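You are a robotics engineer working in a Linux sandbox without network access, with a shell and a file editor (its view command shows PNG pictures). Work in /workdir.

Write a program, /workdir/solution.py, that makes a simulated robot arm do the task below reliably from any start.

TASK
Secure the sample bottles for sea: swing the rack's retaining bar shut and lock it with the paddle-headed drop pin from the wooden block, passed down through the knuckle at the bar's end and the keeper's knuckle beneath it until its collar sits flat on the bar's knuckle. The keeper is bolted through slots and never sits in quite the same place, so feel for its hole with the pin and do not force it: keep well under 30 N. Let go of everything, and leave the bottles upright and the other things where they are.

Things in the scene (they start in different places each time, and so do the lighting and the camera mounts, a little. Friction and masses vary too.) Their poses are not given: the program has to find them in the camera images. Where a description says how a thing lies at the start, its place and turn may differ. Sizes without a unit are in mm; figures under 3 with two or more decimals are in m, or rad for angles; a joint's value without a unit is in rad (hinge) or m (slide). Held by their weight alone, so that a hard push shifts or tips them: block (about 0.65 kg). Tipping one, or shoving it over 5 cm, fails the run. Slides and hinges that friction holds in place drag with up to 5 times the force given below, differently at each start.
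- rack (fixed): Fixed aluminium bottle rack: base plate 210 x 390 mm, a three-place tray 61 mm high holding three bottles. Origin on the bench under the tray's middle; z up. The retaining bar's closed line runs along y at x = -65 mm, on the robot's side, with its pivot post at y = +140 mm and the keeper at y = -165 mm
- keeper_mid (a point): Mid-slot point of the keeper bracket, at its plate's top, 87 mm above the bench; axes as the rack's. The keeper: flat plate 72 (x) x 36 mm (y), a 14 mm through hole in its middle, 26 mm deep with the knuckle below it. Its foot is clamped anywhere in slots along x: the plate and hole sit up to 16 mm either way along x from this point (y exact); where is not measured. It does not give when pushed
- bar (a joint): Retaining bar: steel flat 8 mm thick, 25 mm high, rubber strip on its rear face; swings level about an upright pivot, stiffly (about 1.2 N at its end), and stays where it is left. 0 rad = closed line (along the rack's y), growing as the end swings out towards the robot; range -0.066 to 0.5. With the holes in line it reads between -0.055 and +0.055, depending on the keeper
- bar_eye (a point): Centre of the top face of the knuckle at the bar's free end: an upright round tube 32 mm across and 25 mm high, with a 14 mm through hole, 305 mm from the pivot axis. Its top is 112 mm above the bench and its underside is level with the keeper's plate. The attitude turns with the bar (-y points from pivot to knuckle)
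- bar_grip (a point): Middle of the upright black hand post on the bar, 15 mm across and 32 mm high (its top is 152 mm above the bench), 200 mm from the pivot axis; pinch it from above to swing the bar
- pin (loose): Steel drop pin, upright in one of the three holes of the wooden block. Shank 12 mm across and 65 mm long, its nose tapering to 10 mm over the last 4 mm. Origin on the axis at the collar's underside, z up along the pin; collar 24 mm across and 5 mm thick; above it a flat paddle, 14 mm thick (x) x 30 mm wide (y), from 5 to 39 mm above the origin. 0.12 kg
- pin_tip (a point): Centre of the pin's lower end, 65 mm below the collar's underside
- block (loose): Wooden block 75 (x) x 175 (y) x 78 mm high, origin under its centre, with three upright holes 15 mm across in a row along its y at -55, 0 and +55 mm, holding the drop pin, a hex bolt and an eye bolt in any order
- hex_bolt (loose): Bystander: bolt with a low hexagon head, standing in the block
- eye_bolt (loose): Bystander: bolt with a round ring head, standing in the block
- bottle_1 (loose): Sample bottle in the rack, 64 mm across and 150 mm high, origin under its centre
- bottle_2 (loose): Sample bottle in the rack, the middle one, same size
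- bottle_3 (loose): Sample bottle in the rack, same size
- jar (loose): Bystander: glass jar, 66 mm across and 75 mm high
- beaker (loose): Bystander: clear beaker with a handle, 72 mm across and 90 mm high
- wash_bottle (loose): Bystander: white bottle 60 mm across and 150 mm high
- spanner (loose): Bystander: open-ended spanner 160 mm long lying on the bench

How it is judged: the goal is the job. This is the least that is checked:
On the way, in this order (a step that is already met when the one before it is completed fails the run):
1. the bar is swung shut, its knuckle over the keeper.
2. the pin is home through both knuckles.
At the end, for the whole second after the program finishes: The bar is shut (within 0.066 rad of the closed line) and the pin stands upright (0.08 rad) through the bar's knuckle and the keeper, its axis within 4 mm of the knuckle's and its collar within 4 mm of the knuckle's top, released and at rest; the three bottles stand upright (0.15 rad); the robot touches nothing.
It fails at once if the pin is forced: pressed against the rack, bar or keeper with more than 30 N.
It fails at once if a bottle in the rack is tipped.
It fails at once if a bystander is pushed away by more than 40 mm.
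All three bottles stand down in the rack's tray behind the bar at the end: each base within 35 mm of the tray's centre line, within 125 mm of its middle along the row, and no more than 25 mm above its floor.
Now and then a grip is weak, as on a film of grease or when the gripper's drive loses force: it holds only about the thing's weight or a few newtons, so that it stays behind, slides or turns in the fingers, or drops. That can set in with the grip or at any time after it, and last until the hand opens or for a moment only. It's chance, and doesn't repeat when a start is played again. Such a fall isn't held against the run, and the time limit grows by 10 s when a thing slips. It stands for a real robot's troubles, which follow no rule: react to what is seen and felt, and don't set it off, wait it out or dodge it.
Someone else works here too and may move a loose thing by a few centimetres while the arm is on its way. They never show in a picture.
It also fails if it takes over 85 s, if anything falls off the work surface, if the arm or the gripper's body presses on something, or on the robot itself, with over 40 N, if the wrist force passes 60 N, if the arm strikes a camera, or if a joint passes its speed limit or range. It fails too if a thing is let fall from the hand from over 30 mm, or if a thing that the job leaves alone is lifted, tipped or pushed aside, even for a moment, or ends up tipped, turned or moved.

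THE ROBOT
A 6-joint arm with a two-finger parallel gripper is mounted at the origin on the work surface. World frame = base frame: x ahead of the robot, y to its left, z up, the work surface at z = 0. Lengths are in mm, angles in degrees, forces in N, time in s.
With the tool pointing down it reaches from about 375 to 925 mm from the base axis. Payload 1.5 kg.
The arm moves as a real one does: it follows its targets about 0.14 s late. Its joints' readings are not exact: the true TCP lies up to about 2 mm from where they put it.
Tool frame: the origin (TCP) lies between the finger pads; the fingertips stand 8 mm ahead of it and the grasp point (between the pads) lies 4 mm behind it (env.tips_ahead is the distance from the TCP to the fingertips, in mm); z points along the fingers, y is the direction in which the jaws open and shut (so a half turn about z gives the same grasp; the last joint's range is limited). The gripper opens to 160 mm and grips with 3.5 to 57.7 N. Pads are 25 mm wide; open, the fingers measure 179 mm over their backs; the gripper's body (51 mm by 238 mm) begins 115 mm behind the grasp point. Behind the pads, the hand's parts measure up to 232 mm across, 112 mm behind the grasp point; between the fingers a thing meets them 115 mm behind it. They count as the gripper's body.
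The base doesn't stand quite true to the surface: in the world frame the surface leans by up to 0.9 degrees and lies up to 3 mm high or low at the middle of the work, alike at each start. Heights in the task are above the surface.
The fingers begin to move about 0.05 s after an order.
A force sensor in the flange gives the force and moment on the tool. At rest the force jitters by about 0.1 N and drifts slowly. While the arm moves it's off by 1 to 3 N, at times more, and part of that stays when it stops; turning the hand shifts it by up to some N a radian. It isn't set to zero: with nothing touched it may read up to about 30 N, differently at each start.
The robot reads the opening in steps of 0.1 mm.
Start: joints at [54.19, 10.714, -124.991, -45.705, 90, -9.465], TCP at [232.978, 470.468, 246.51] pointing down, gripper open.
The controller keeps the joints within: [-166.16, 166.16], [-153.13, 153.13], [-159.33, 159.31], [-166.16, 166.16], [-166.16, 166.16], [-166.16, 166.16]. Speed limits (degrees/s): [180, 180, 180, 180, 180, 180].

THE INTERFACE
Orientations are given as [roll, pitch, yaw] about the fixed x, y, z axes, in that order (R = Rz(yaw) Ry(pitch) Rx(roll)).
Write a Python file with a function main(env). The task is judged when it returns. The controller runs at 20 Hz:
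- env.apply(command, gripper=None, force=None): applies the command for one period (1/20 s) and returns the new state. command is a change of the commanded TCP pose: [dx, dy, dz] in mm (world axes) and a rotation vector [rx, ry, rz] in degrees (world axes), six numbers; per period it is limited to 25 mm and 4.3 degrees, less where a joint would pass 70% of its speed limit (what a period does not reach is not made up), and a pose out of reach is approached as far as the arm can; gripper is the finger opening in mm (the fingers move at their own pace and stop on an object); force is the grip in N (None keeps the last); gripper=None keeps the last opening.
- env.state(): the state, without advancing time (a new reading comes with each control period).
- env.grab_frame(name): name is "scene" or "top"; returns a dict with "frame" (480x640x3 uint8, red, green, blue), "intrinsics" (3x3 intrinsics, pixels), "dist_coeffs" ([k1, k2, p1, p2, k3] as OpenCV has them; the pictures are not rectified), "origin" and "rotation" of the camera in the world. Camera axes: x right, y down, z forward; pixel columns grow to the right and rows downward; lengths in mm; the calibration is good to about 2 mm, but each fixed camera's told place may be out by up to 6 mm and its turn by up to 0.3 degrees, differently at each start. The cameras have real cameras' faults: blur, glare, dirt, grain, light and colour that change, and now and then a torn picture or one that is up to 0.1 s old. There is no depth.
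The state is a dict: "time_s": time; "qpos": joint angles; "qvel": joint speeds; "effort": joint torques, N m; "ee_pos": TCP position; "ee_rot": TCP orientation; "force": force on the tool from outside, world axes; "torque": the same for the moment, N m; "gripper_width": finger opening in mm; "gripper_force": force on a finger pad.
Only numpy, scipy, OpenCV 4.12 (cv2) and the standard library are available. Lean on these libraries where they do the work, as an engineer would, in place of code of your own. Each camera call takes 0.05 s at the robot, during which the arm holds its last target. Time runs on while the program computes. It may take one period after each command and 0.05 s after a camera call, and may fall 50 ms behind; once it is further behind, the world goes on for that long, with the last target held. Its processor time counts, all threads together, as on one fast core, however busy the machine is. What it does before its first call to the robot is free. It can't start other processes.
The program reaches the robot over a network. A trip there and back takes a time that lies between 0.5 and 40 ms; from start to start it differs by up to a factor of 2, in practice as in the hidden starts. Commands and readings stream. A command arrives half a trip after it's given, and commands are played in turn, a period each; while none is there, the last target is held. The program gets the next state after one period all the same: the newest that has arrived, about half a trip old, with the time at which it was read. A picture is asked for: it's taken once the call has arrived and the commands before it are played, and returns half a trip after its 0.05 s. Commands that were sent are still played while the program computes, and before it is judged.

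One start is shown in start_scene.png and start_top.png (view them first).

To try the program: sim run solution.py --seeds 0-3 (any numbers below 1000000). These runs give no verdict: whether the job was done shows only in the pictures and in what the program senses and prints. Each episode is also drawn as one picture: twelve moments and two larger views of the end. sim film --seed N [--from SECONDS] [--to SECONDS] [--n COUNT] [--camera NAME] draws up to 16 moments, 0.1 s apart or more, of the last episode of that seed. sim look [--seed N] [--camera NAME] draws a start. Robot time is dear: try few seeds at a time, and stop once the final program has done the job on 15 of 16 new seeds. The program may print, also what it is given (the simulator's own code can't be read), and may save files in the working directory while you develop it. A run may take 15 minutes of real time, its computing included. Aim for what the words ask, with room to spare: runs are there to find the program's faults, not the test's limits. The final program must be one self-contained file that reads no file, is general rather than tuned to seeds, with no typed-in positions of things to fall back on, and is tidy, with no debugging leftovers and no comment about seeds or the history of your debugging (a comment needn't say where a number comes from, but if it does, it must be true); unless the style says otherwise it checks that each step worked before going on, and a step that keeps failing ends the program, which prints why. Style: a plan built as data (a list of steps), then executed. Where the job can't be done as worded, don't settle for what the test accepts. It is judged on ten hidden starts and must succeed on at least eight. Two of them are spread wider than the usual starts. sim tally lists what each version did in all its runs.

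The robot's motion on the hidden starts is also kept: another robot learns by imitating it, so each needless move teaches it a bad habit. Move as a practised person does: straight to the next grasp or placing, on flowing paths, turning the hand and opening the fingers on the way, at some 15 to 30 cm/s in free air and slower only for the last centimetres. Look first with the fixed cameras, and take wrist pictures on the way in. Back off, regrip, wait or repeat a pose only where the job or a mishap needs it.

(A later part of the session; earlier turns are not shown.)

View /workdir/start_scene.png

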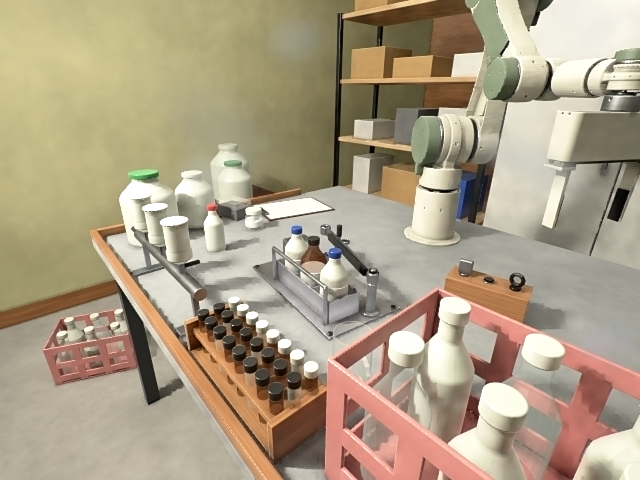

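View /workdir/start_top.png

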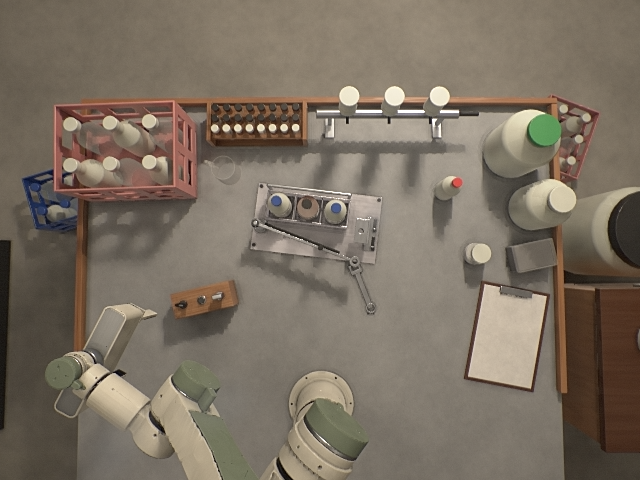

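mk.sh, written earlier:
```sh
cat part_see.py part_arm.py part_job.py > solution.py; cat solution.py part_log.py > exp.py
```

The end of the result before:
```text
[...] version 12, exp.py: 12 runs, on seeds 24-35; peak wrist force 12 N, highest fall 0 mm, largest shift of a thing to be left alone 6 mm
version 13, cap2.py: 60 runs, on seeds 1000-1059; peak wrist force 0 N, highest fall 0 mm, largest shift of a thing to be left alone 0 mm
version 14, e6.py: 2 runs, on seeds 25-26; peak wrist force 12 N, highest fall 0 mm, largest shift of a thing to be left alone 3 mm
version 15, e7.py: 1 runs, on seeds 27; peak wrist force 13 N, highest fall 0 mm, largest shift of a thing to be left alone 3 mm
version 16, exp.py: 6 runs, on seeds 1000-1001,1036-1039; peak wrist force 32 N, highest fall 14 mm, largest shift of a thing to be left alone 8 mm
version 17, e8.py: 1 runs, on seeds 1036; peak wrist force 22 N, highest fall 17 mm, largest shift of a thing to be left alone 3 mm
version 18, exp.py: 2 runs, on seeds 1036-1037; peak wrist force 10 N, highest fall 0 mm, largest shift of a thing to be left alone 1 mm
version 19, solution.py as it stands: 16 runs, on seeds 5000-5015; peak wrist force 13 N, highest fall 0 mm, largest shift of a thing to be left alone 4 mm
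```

```bash
cd /workdir && sh mk.sh && sim run exp.py --seeds 5000 2>&1 | grep -v 'drawn\|printed'; ls -t logs | head -3; cat pl.py; sed -n 1,75p part_see.py
```

```text
seed 5000: ran (22.51 s, 0.25 s of it while the program computed)
  peaks (forces smoothed over 0.04 s; joint_speed as a share of its limit): {'wrist_N': 10.4, 'joint_speed': 0.25}
    logs/21124363.pkl
    Could not carry the pin to the bar: the grip went weak.
      gap 0.7 | knuckle [ 0.  -0.9] | keeper [ 0.7 -1.6] | seat 65.5 dlen 0.0
    The bar is shut and the pin is home.
1 run
21124363.pkl
20952208.pkl
20951637.pkl
import pickle,sys,numpy as np
exec(open('part_see.py').read())
L,M,F=pickle.load(open(sys.argv[1],'rb'));L=np.array(L);M=dict(M)
t0,t1=float(sys.argv[2]),float(sys.argv[3]);st=int(sys.argv[4]) if len(sys.argv)>4 else 1
f0=None
print([(round(L[min(k,len(L)-1),0],1),v) for k,v in M.items()])
for i,l in enumerate(L):
    if t0<=l[0]<=t1:
        if f0 is None: f0=l[7:13].copy()
        if i%st==0 or i in M: print('%.2f'%l[0],'%.1f %.1f %.1f |'%tuple(to_bench(l[4:7])),'%5.1f %5.1f %5.1f |'%tuple(l[1:4]-l[4:7]),'%5.1f %5.1f %5.1f | %5.2f %5.2f %5.2f |'%tuple(l[7:13]-f0),'%.1f %.1f %.0f %.0f'%tuple(l[13:17]),M.get(i,''))
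"""Swing the bottle rack's retaining bar shut and lock it with the drop pin.

The top camera finds the rack, the bar, the keeper's hole and the pin. Its pose
is corrected from the bolt holes in the robot's own base and from where the hand
holds the bar. The last millimetres are felt with the pin.

Lengths are in mm, angles in rad, forces in N. All poses are in the bench frame:
the world frame, tilted and lowered so that the bench top is z = 0.
"""
from collections import Counter, deque, namedtuple
from contextlib import suppress
from functools import cached_property

import cv2
import numpy as np
from scipy import ndimage, optimize, signal
from scipy.spatial.transform import Rotation

# The cell. The bench's lean and height were measured by touching it with the fingertips.
BENCH_TILT = Rotation.from_rotvec([0.0092, 0.0004, 0.0])
BENCH_ORIGIN = np.array([0.0, 0.0, -2.2])
START_TCP = np.array([232.978, 470.468, 246.51])
START_YAW = np.radians(54.19 + 9.465)
BASE_HOLES = np.array([[0, -90, 12], [77.9, -45, 12], [77.9, 45, 12], [0, 90, 12]])
PERIOD = 0.05

# The rack, in its own frame. The plate's fourth screw, by the keeper, is often hidden and is not used.
SCREWS = np.array([[-124.4, 154.8], [59.6, -213.2], [59.6, 154.8]])
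SCREW_TOP = 9.0
CAP_SPACING, CAP_TOP = 165.0, 150.0
PIVOT = np.array([-65.0, 140.0])
KEEPER_MID = np.array([-65.0, -165.0])
KEEPER_TOP = 87.0
EYE_RADIUS, EYE_TOP, EYE_WIDTH = 305.0, 112.0, 32.0
POST_RADIUS, POST_WIDTH = 200.0, 15.0
STRIP_OFFSET = 7.8                          # of the rubber strip's middle behind the bar's

# The block and the pin.
BLOCK_HALF = np.array([37.5, 87.5])
BLOCK_TOP = 78.0
BLOCK_HOLES = np.array([[0.0, -55.0], [0.0, 0.0], [0.0, 55.0]])
SHANK, SHANK_WIDTH, PADDLE_TOP, PADDLE_THICKNESS = 65.0, 12.0, 39.0, 14.0

# How the job is done.
FAST, NEAR, SWING = 280.0, 130.0, 100.0     # mm/s: in free air, close to things, swinging the bar
POST_GRIP, FIRM_GRIP = 20.0, 40.0
LIGHT_GRIP = 6.0                            # the pin slides in the fingers before it can be forced
OPENING = 46.0
POST_HEIGHT = 138.0                         # TCP height on the hand post
HOVER_HEIGHT = 148.0                        # TCP height just above the things in the block
CLEAR_HEIGHT = 185.0                        # clear of the bottles and the hand post
PIN_HOLD = 18.0                             # TCP height above the underside of the collar
AIM_TRIM = 1.2                              # towards the pivot: where the hole is felt, on average
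KEEPER_DEPTH = EYE_TOP - KEEPER_TOP         # depths are those of the pin's tip below the knuckle's top
TOUCH, PRESS, TOO_HARD = 3.0, 3.5, 18.0     # N on the pin: touching, sliding, giving up
SLIDE_STEP = 0.45                           # per period
TRIES = 3


class StepFailed(Exception):
    """A step did not have its effect; the message says why."""


# ---------------------------------------------------------------- geometry

def heading(angle):
    return np.stack([np.cos(angle), np.sin(angle)], -1)


def place(pose, local):
    """Points given in the frame `pose` = (x, y, yaw), in the bench frame. Both broadcast."""
    pose, local = np.asarray(pose, float), np.asarray(local, float)
    return (pose[..., :2] + local[..., :1] * heading(pose[..., 2])
            + local[..., 1:] * heading(pose[..., 2] + np.pi / 2))
```

```bash
cd /workdir && cat part_log.py; python3 pl.py logs/21124363.pkl 8.0 14.5
```

```text

import pickle as _pk, time as _tm
class _Env:
    def __init__(s,env): s.e=env; s.L=[]; s.M=[]; s.F=[]; s.tips_ahead=env.tips_ahead; s.c=START_TCP.copy(); s.g=[160,0]; s.step=''; s.n=0; s.job=None
    def state(s): return s.e.state()
    def apply(s,c,gripper=None,force=None):
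        if gripper is not None: s.g[0]=gripper
        if force is not None: s.g[1]=force
        g=list(s.g); s.n+=1
        if 'FAULT' in globals(): g=FAULT(s,g)
        r=s.e.apply(c,gripper=g[0],force=g[1] or None); s.c=s.c+c[:3]
        s.L.append(np.r_[r['time_s'],s.c,r['ee_pos'],r['force'],r['torque'],r['gripper_width'],r['gripper_force'],s.g,r['ee_rot']]); return r
    def grab_frame(s,n):
        f=s.e.grab_frame(n); s.F.append((n,len(s.L),f)); return f
_main=main
def _wrap(n):
    f=getattr(Job,n)
    def g(j):
        e=j.env; e.M.append((len(e.L),n)); e.step=n; e.n=0; e.job=j
        b0=getattr(j,'block',None)
        r=f(j)
        if n in('swing_bar','reach_pin') and j.block is not b0: print('  BLOCK MOVED in',n,(j.block-b0).round(2))
        if n=='check_bar': e.out='gap %.1f'%j.bar_gap
        if n=='carry_pin': e.eye=j.arm.target.copy(); e.pl=j.pin_length
        if n in('enter_knuckle','enter_keeper'): e.out+=' | %s %s'%(n[6:],place([0,0,-e.eye[3]],j.arm.position[:2]-e.eye[:2]).round(1))
        if n=='seat_pin': print(' ',e.out,'| seat %.1f'%j.depth,'dlen %.1f'%(j.pin_length-e.pl))
        return r
    setattr(Job,n,g); return g
PLAN=[s._replace(action=_wrap(s.action.__name__)) for s in PLAN]
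_sl=Job.slide
def _slide(j,steps,in_knuckle):
    n=len(j.env.L); d=j.depth
    try: _sl(j,steps,in_knuckle)
    finally: j.env.out+=' (slide d%.1f %.1fs)'%(d,(len(j.env.L)-n)/20)
Job.slide=_slide
def main(env):
    e=_Env(env); name='logs/%d.pkl'%(_tm.time()*1000%1e8+np.random.default_rng().integers(1000))
    print(name)
    try: _main(e)
    finally:
        try: e.grab_frame('top'); e.grab_frame('scene')
        except BaseException: pass
        _pk.dump((e.L,e.M,e.F),open(name,'wb'))
[(np.float64(0.5), 'grip_post'), (np.float64(4.3), 'swing_bar'), (np.float64(5.6), 'reach_pin'), (np.float64(8.5), 'grip_pin'), (np.float64(9.7), 'carry_pin'), (np.float64(10.3), 'grip_pin'), (np.float64(10.9), 'carry_pin'), (np.float64(14.9), 'enter_knuckle'), (np.float64(17.0), 'enter_keeper'), (np.float64(18.7), 'seat_pin'), (np.float64(20.1), 'let_go')]
8.00 485.2 284.4 193.8 |  -3.3   9.2 -18.1 |   0.0   0.0   0.0 |  0.00  0.00  0.00 | 46.0 0.0 46 20 
8.05 484.1 289.9 189.9 |  -2.3   3.8 -20.8 |   0.4   1.1   0.8 | -0.01 -0.02 -0.00 | 46.0 0.0 46 20 
8.10 483.8 292.8 184.7 |  -1.9   0.8 -21.9 |  -0.1   1.2   0.0 | -0.04 -0.00  0.00 | 46.0 0.0 46 20 
8.15 483.7 293.8 178.4 |  -1.9  -0.1 -21.3 |  -0.4  -0.5  -0.2 | -0.10 -0.06 -0.01 | 46.0 0.0 46 20 
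8.20 483.3 293.9 171.5 |  -1.4  -0.3 -18.8 |   0.2  -1.6   1.1 | -0.14 -0.04 -0.00 | 46.0 0.0 46 20 
8.25 482.8 293.8 164.9 |  -0.9  -0.1 -15.0 |   0.3  -1.5   0.4 | -0.15 -0.04 -0.00 | 46.0 0.0 46 20 
8.30 482.5 293.4 159.0 |  -0.6   0.1 -10.5 |   0.2   0.1  -1.1 | -0.17 -0.05 -0.01 | 46.0 0.0 46 20 
8.35 482.2 293.3 154.4 |  -0.3   0.2  -6.3 |   0.2  -0.3  -0.9 | -0.15 -0.05 -0.01 | 46.0 0.0 46 20 
8.40 482.0 293.2 151.2 |  -0.1   0.3  -3.2 |   1.2  -1.2  -1.0 | -0.15 -0.04 -0.00 | 46.0 0.0 46 20 
8.52 482.4 293.4 149.1 |  -0.6   0.1  -1.4 |   0.5  -1.1  -0.6 | -0.15 -0.04 -0.01 | 46.0 0.0 46 20 grip_pin
8.57 482.8 293.6 149.4 |  -0.9  -0.1  -2.8 |   0.3  -1.0   0.1 | -0.15 -0.05 -0.01 | 46.0 0.0 46 20 
8.62 483.1 293.7 149.5 |  -1.2  -0.2  -5.4 |   0.6  -1.1  -0.1 | -0.16 -0.06 -0.01 | 46.0 0.0 46 20 
8.67 483.2 293.9 149.2 |  -1.3  -0.4  -8.9 |   0.3  -1.1   0.3 | -0.14 -0.03 -0.01 | 46.0 0.0 46 20 
8.72 483.4 294.1 147.9 |  -1.5  -0.5 -12.4 |   0.6  -1.3   1.1 | -0.15 -0.04 -0.01 | 46.0 0.0 46 20 
8.77 483.4 294.2 145.3 |  -1.6  -0.5 -14.8 |   0.5  -0.3   0.7 | -0.13 -0.04 -0.01 | 46.0 0.0 46 20 
8.82 483.2 294.1 141.1 |  -1.3  -0.4 -15.6 |   0.4   0.1   0.7 | -0.15 -0.05 -0.01 | 46.0 0.0 46 20 
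8.87 482.7 293.8 135.9 |  -0.8  -0.2 -15.4 |   0.7  -0.2   0.7 | -0.15 -0.04 -0.01 | 46.0 0.0 46 20 
8.92 482.1 293.5 130.3 |  -0.2   0.1 -14.8 |  -0.2  -0.7   0.8 | -0.15 -0.04 -0.01 | 46.0 0.0 46 20 
8.97 481.8 293.4 124.7 |   0.1   0.2 -14.2 |   0.1  -0.6  -0.4 | -0.15 -0.04 -0.01 | 46.0 0.0 46 20 
9.02 481.7 293.3 119.5 |   0.2   0.3 -13.8 |   0.4  -1.0  -0.2 | -0.15 -0.05 -0.01 | 46.0 0.0 46 20 
9.07 481.7 293.4 114.4 |   0.2   0.3 -13.0 |   1.2  -0.8  -0.3 | -0.15 -0.06  0.00 | 46.0 0.0 46 20 
9.12 481.7 293.4 109.5 |   0.2   0.3 -11.1 |   0.5  -1.6  -0.8 | -0.15 -0.06 -0.01 | 46.0 0.0 46 20 
9.17 481.5 293.3 104.7 |   0.3   0.3  -8.0 |   0.5  -1.6  -0.5 | -0.15 -0.06 -0.01 | 46.0 0.0 46 20 
9.22 481.3 293.1 100.6 |   0.6   0.4  -4.5 |   0.2  -0.9  -0.7 | -0.15 -0.05 -0.01 | 46.0 0.0 46 20 
9.27 481.0 293.0 97.6 |   0.8   0.5  -1.6 |   0.1  -1.2  -1.4 | -0.16 -0.05 -0.00 | 46.0 0.0 46 20 
9.32 481.1 293.1 96.0 |   0.8   0.5  -0.0 |   0.2  -1.1  -0.5 | -0.17 -0.04 -0.02 | 46.0 0.0 0 40 
9.37 481.4 293.2 95.7 |   0.5   0.3   0.3 |   0.6  -1.2  -0.4 | -0.15 -0.04 -0.02 | 43.7 0.0 0 40 
9.42 481.9 293.5 96.0 |  -0.0   0.0  -0.0 |   0.9  -1.2  -0.0 | -0.16 -0.04 -0.00 | 36.4 0.0 0 40 
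9.47 482.2 293.7 96.4 |  -0.4  -0.2  -0.4 |   0.8  -1.3   0.1 | -0.15 -0.05 -0.01 | 27.2 0.0 0 40 
9.52 482.3 293.5 96.4 |  -0.4   0.0  -0.4 |   1.1  -2.3  -0.2 | -0.25 -0.09  0.00 | 17.4 0.0 0 40 
9.57 482.4 293.6 96.5 |  -0.6  -0.0  -0.5 |   0.6   0.1  -1.7 | -0.09 -0.09 -0.01 | 13.8 39.9 0 40 
9.62 482.3 293.4 96.4 |  -0.4   0.1  -0.4 |   1.1  -1.4  -0.3 | -0.25 -0.20  0.00 | 13.8 39.9 0 40 
9.67 482.3 293.4 96.4 |  -0.5   0.1  -0.2 |   1.0  -1.4  -0.1 | -0.18 -0.18 -0.02 | 13.8 39.9 0 40 carry_pin
9.72 482.3 293.4 96.4 |  -0.4   0.1   0.5 |   1.4  -1.5  -0.9 | -0.20 -0.23 -0.00 | 13.8 39.9 0 40 
9.77 482.3 293.4 96.4 |  -0.4   0.1   2.4 |   1.4  -1.7  -0.7 | -0.25 -0.27 -0.01 | 13.9 18.9 0 40 
9.82 482.2 293.3 96.5 |  -0.4   0.2   0.8 |   1.9  -1.6  -1.9 | -0.24 -0.39 -0.01 | 13.9 15.2 0 40 
9.87 481.9 293.2 97.0 |  -0.0   0.3  -1.2 |   1.4  -2.1  -2.0 | -0.28 -0.26 -0.01 | 13.9 14.8 0 40 
9.92 482.2 293.7 97.8 |  -0.3  -0.2  -2.0 |   1.4  -1.1  -0.1 | -0.25 -0.15 -0.01 | 13.9 14.8 46 40 
9.97 482.0 293.9 97.4 |  -0.1  -0.4  -1.7 |   0.6  -0.1   0.0 | -0.08 -0.04 -0.01 | 16.2 0.0 46 40 
10.02 481.8 293.8 96.8 |   0.1  -0.3  -1.0 |  -0.1  -0.9  -0.6 | -0.14 -0.04 -0.01 | 23.5 0.0 46 40 
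10.07 481.7 293.8 96.4 |   0.2  -0.2  -0.6 |   0.6  -1.0  -0.6 | -0.14 -0.05 -0.00 | 32.7 0.0 46 40 
10.12 481.7 293.7 96.1 |   0.2  -0.2  -0.4 |   0.4  -1.3  -0.6 | -0.16 -0.05  0.00 | 41.0 0.0 46 40 
10.17 481.8 293.7 96.1 |   0.1  -0.2  -0.3 |   0.5  -1.4  -0.6 | -0.16 -0.05 -0.00 | 44.3 0.0 46 40 
10.22 481.8 293.8 96.0 |   0.1  -0.2  -0.2 |   0.5  -1.2  -0.4 | -0.14 -0.05 -0.01 | 45.4 0.0 46 40 
10.27 481.8 293.7 96.0 |   0.1  -0.2  -0.2 |   0.8  -1.2  -0.5 | -0.15 -0.06 -0.00 | 45.8 0.0 46 40 grip_pin
10.32 481.8 293.7 95.9 |   0.1  -0.2  -0.1 |   0.4  -1.4  -0.3 | -0.14 -0.04  0.00 | 45.9 0.0 46 40 
10.37 481.8 293.7 95.9 |   0.1  -0.1  -0.0 |   0.6  -1.3  -0.6 | -0.14 -0.05 -0.00 | 46.0 0.0 46 40 
10.42 481.8 293.6 95.9 |   0.1  -0.1   0.1 |   0.5  -1.5  -0.4 | -0.15 -0.05 -0.01 | 46.0 0.0 46 40 
10.47 481.8 293.6 95.9 |   0.1  -0.1   0.1 |   0.5  -1.4  -0.6 | -0.15 -0.06  0.00 | 46.0 0.0 46 40 
10.52 481.8 293.6 95.9 |   0.0  -0.1   0.1 |   0.3  -1.3  -0.4 | -0.15 -0.06 -0.01 | 46.0 0.0 46 40 
10.57 481.8 293.6 95.9 |   0.1  -0.1   0.1 |   0.4  -1.3  -0.5 | -0.16 -0.05 -0.01 | 46.0 0.0 0 40 
10.62 481.8 293.6 95.9 |   0.0  -0.1   0.1 |   0.5  -1.4  -0.4 | -0.15 -0.04 -0.01 | 43.7 0.0 0 40 
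10.67 481.8 293.6 95.9 |   0.0  -0.1   0.1 |   0.6  -1.4  -0.4 | -0.15 -0.04 -0.01 | 36.4 0.0 0 40 
10.72 481.8 293.6 95.9 |   0.0  -0.1   0.1 |   0.5  -1.3  -0.3 | -0.15 -0.05 -0.01 | 27.2 0.0 0 40 
10.77 481.8 293.6 95.9 |   0.0  -0.0   0.1 |   0.7  -1.4  -0.3 | -0.14 -0.05 -0.01 | 17.4 0.0 0 40 
10.82 481.9 293.4 95.9 |  -0.0   0.1   0.1 |   0.6  -1.1  -1.0 | -0.15 -0.13 -0.01 | 13.8 40.0 0 40 
10.87 481.9 293.4 95.9 |  -0.0   0.1   0.1 |   0.9  -1.4  -0.8 | -0.18 -0.12 -0.00 | 13.8 40.0 0 40 
10.92 481.9 293.4 95.9 |  -0.0   0.1   0.3 |   0.8  -1.5  -0.7 | -0.19 -0.13  0.01 | 13.8 40.0 0 40 carry_pin
10.97 481.9 293.4 95.9 |  -0.0   0.1   1.0 |   0.7  -1.4  -0.8 | -0.16 -0.11 -0.01 | 13.8 40.0 0 40 
11.02 481.9 293.4 95.9 |  -0.0   0.1   2.9 |   1.0  -1.1  -0.9 | -0.18 -0.16 -0.01 | 13.8 40.0 0 40 
11.07 481.8 293.2 95.9 |   0.1   0.3   6.1 |   1.6  -1.3  -1.9 | -0.19 -0.35 -0.01 | 13.8 40.0 0 40 
11.12 481.3 292.8 96.5 |   0.6   0.6  10.2 |   1.8  -1.3  -2.8 | -0.22 -0.41 -0.01 | 13.8 40.0 0 40 
11.17 480.6 292.8 98.1 |   1.2   0.5  14.3 |   2.0  -0.8  -3.4 | -0.08 -0.40 -0.00 | 13.8 40.0 0 40 
11.22 480.2 292.7 101.3 |   1.7   0.6  17.4 |   2.1  -1.1  -2.8 | -0.09 -0.35 -0.00 | 13.8 40.0 0 40 
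11.27 480.3 292.7 106.1 |   1.6   0.6  19.2 |   1.3  -0.2  -2.3 | -0.15 -0.15 -0.01 | 13.8 40.0 0 40 
11.32 480.3 293.1 112.0 |   1.5   0.2  19.8 |   1.6  -0.4  -2.5 | -0.14 -0.04 -0.01 | 13.8 40.0 0 40 
11.37 480.7 293.4 118.6 |   1.2  -0.1  19.6 |   1.3  -1.0  -2.4 | -0.12 -0.06 -0.01 | 13.8 40.0 0 40 
11.42 481.0 293.4 125.4 |   0.9  -0.1  19.5 |   0.9  -1.3  -1.6 | -0.17 -0.07 -0.01 | 13.8 40.0 0 40 
11.47 481.0 293.6 132.0 |   0.9  -0.3  19.7 |  -0.4  -0.7  -2.2 | -0.14 -0.05 -0.01 | 13.8 40.0 0 40 
11.52 480.9 293.6 138.6 |   1.0  -0.3  20.5 |   1.1  -0.1  -1.7 | -0.14 -0.06 -0.01 | 13.8 40.0 0 40 
11.57 480.8 293.5 145.2 |   1.1  -0.2  22.1 |   1.2  -0.8  -1.7 | -0.16 -0.06  0.00 | 13.8 40.0 0 40 
11.62 480.5 293.6 152.0 |   1.4  -0.3  24.0 |   0.6  -0.9  -2.0 | -0.13 -0.05 -0.01 | 13.8 40.0 0 40 
11.67 480.2 293.5 159.4 |   1.7  -0.2  26.1 |   0.4  -1.2  -1.9 | -0.14 -0.05 -0.01 | 13.8 40.0 0 40 
11.72 480.0 293.4 167.3 |   1.9  -0.2  27.8 |   0.9  -1.8  -3.1 | -0.15 -0.07  0.00 | 13.8 40.0 0 40 
11.77 479.9 293.5 176.0 |   2.0  -0.3  28.9 |   0.9  -1.3  -2.1 | -0.14 -0.05 -0.00 | 13.8 40.0 0 40 
11.82 479.9 293.6 185.3 |   2.0  -0.4  29.3 |   0.8  -1.1  -2.0 | -0.16 -0.06 -0.00 | 13.8 40.0 0 40 
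11.87 479.9 293.7 195.0 |   2.0  -0.5  29.4 |   1.4  -1.1  -1.8 | -0.16 -0.06 -0.00 | 13.8 40.0 0 40 
11.92 479.9 293.8 204.8 |   2.0  -0.6  29.3 |   1.5  -0.7  -1.6 | -0.15 -0.05 -0.01 | 13.8 40.0 0 40 
11.97 479.9 293.9 214.6 |   2.1  -1.1  29.0 |   0.0  -0.9  -1.6 | -0.15 -0.06 -0.01 | 13.8 40.0 0 40 
12.02 479.8 293.9 224.4 |   2.5  -2.8  27.7 |  -0.2  -1.4  -1.1 | -0.13 -0.04 -0.01 | 13.8 40.0 0 40 
12.07 479.9 293.8 234.0 |   3.2  -6.6  24.9 |   0.1  -0.5  -1.1 | -0.11 -0.03 -0.01 | 13.8 40.0 0 40 
12.12 480.2 293.1 243.5 |   4.2 -12.9  20.2 |   0.1   1.2  -0.5 | -0.06 -0.03 -0.00 | 13.8 40.0 0 40 
12.17 480.9 291.2 252.1 |   5.3 -20.9  14.2 |  -0.4  -0.0  -0.1 | -0.01 -0.02 -0.01 | 13.8 40.0 0 40 
12.22 482.0 287.0 259.3 |   6.4 -28.9   8.1 |  -0.8   1.3  -0.3 |  0.02 -0.02 -0.02 | 13.8 40.0 0 40 
12.27 483.6 280.1 264.4 |   7.3 -35.3   3.1 |   0.2   1.2  -0.2 |  0.01 -0.00 -0.00 | 13.8 40.0 0 40 
12.32 485.6 270.6 267.6 |   7.8 -39.6  -0.1 |   0.2   1.6  -0.1 | -0.01 -0.02 -0.01 | 13.8 40.0 0 40 
12.37 488.0 258.9 269.3 |   7.9 -41.6  -1.8 |   1.7  -1.0  -0.2 | -0.08 -0.06 -0.01 | 13.8 40.0 0 40 
12.42 490.1 245.9 269.5 |   8.4 -42.3  -2.0 |   0.9  -0.9  -1.9 | -0.10 -0.04 -0.01 | 13.8 40.0 0 40 
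12.47 492.1 232.2 269.1 |   9.0 -42.4  -1.5 |   0.4   0.2  -2.7 | -0.15 -0.03 -0.01 | 13.8 40.0 0 40 
12.52 494.1 218.3 268.6 |   9.5 -42.3  -1.1 |  -0.4  -0.3  -2.1 | -0.15 -0.03 -0.01 | 13.8 40.0 0 40 
12.57 496.4 204.5 268.3 |   9.8 -42.2  -0.8 |   0.5  -0.2  -1.4 | -0.15 -0.03 -0.01 | 13.8 40.0 0 40 
12.62 499.0 190.7 268.3 |   9.7 -42.2  -0.8 |   1.3  -1.7  -2.0 | -0.16 -0.05 -0.00 | 13.8 40.0 0 40 
12.67 501.7 177.0 268.5 |   9.6 -42.3  -0.9 |   0.3  -1.1  -2.1 | -0.15 -0.05 -0.01 | 13.8 40.0 0 40 
12.72 504.3 163.3 268.5 |   9.5 -42.3  -1.0 |   1.1   0.5  -1.7 | -0.15 -0.06 -0.00 | 13.8 40.0 0 40 
12.77 506.9 149.5 268.5 |   9.5 -42.3  -1.0 |   0.8  -1.0  -2.2 | -0.16 -0.05 -0.01 | 13.8 40.0 0 40 
12.82 509.4 135.8 268.5 |   9.4 -42.4  -1.0 |   1.4  -0.3  -1.1 | -0.15 -0.05 -0.01 | 13.8 40.0 0 40 
12.87 512.0 122.1 268.5 |   9.4 -42.5  -1.0 |   1.0  -1.0  -2.4 | -0.15 -0.04 -0.00 | 13.8 40.0 0 40 
12.92 514.6 108.4 268.5 |   9.4 -42.5  -1.0 |   0.2  -0.5  -1.4 | -0.14 -0.05 -0.01 | 13.8 40.0 0 40 
12.97 517.2 94.7 268.5 |   9.4 -42.6  -1.0 |   1.2  -0.8  -1.3 | -0.15 -0.06 -0.01 | 13.8 40.0 0 40 
13.02 519.5 80.9 268.6 |   9.6 -42.6  -1.1 |   0.7  -0.2  -2.4 | -0.17 -0.06 -0.01 | 13.8 40.0 0 40 
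13.07 521.8 67.4 268.6 |   9.9 -42.8  -1.1 |   1.3  -0.3  -1.6 | -0.14 -0.03 -0.00 | 13.8 40.0 0 40 
13.12 524.3 53.6 268.6 |   9.9 -42.8  -1.1 |   2.3   0.7  -1.8 | -0.16 -0.04 -0.00 | 13.8 40.0 0 40 
13.17 527.2 39.9 268.8 |   9.6 -42.9  -1.3 |   1.0   0.2  -0.9 | -0.15 -0.05 -0.01 | 13.8 40.0 0 40 
13.22 529.9 26.2 269.0 |   9.4 -42.9  -1.5 |   0.4   0.7  -1.6 | -0.15 -0.06 -0.01 | 13.8 40.0 0 40 
13.27 532.5 12.5 268.9 |   9.4 -43.0  -1.4 |   1.1  -0.3  -1.3 | -0.15 -0.05  0.00 | 13.8 40.0 0 40 
13.32 535.0 -1.1 268.9 |   9.4 -43.1  -1.4 |   0.6   0.2  -2.1 | -0.15 -0.06 -0.01 | 13.8 40.0 0 40 
13.37 537.6 -14.8 268.8 |   9.3 -43.2  -1.3 |   0.8   0.6  -0.9 | -0.15 -0.03  0.00 | 13.8 40.0 0 40 
13.42 540.2 -28.5 268.8 |   9.3 -43.2  -1.3 |   1.9  -0.5  -1.3 | -0.15 -0.05  0.00 | 13.8 40.0 0 40 
13.47 542.7 -42.2 268.8 |   9.3 -43.3  -1.3 |   1.7   1.2  -1.3 | -0.17 -0.05 -0.00 | 13.8 40.0 0 40 
13.52 545.3 -55.9 268.7 |   9.2 -43.4  -1.2 |   1.9  -0.0  -1.1 | -0.15 -0.04 -0.00 | 13.8 40.0 0 40 
13.57 547.9 -69.6 268.7 |   9.2 -43.5  -1.2 |   1.6   0.0  -0.8 | -0.15 -0.04 -0.00 | 13.8 40.0 0 40 
13.62 550.5 -83.3 268.7 |   9.1 -43.5  -1.2 |   1.9   0.1  -2.9 | -0.15 -0.04 -0.00 | 13.8 40.0 0 40 
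13.67 553.1 -97.0 268.6 |   9.1 -43.6  -1.1 |   1.2  -0.6  -1.7 | -0.15 -0.05  0.00 | 13.8 40.0 0 40 
13.72 555.7 -110.7 268.6 |   9.1 -43.7  -1.1 |   0.9   0.2  -1.5 | -0.15 -0.05 -0.01 | 13.8 40.0 0 40 
13.77 558.3 -124.4 268.5 |   9.0 -43.7  -1.0 |   1.9  -0.5  -1.6 | -0.15 -0.05 -0.00 | 13.8 40.0 0 40 
13.82 560.8 -138.1 268.5 |   9.0 -43.8  -1.0 |   2.0   0.0  -2.0 | -0.16 -0.04 -0.01 | 13.8 40.0 0 40 
13.87 563.4 -151.8 268.4 |   8.9 -43.8  -0.9 |   1.7  -0.6  -2.9 | -0.16 -0.05  0.00 | 13.8 40.0 0 40 
13.92 566.0 -165.6 268.3 |   8.9 -43.9  -0.8 |   1.9   0.9  -2.3 | -0.15 -0.05 -0.00 | 13.8 40.0 0 40 
13.97 568.6 -179.3 268.2 |   8.9 -43.9  -0.8 |   2.2   0.3  -1.4 | -0.15 -0.04  0.00 | 13.8 40.0 0 40 
14.02 571.2 -193.0 268.2 |   8.8 -44.0  -0.7 |   0.9  -0.6  -1.7 | -0.15 -0.05  0.01 | 13.8 40.0 0 40 
14.07 573.7 -206.7 268.1 |   8.8 -44.0  -0.6 |   0.7  -1.4   0.8 | -0.15 -0.06 -0.00 | 13.8 40.0 0 40 
14.12 576.3 -220.4 268.0 |   8.8 -44.1  -0.5 |   0.4  -0.8  -1.3 | -0.16 -0.05 -0.00 | 13.8 40.0 0 40 
14.17 578.9 -234.2 267.9 |   8.7 -43.9  -0.5 |   2.8  -2.3  -1.0 | -0.14 -0.04 -0.00 | 13.8 40.0 0 40 
14.22 581.5 -247.9 267.8 |   8.5 -42.9  -0.9 |   0.7  -0.9  -0.1 | -0.16 -0.05 -0.00 | 13.8 40.0 0 40 
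14.27 584.1 -261.6 267.7 |   7.9 -40.2  -2.1 |   1.3  -0.4  -0.4 | -0.17 -0.05  0.00 | 13.8 40.0 0 40 
14.32 586.6 -275.0 267.5 |   6.9 -35.0  -4.4 |   2.8  -1.2  -0.5 | -0.20 -0.06  0.00 | 13.8 40.0 0 40 
14.37 589.0 -287.6 266.9 |   5.5 -27.7  -7.8 |   2.3  -1.4  -1.1 | -0.25 -0.07  0.00 | 13.8 40.0 0 40 
14.42 591.1 -298.5 265.6 |   3.9 -19.4 -11.6 |   2.9  -2.4  -0.2 | -0.31 -0.08  0.01 | 13.8 40.0 0 40 
14.47 592.5 -306.8 262.9 |   2.7 -12.0 -14.9 |   2.5  -1.8   0.8 | -0.33 -0.08  0.00 | 13.8 40.0 0 40
```

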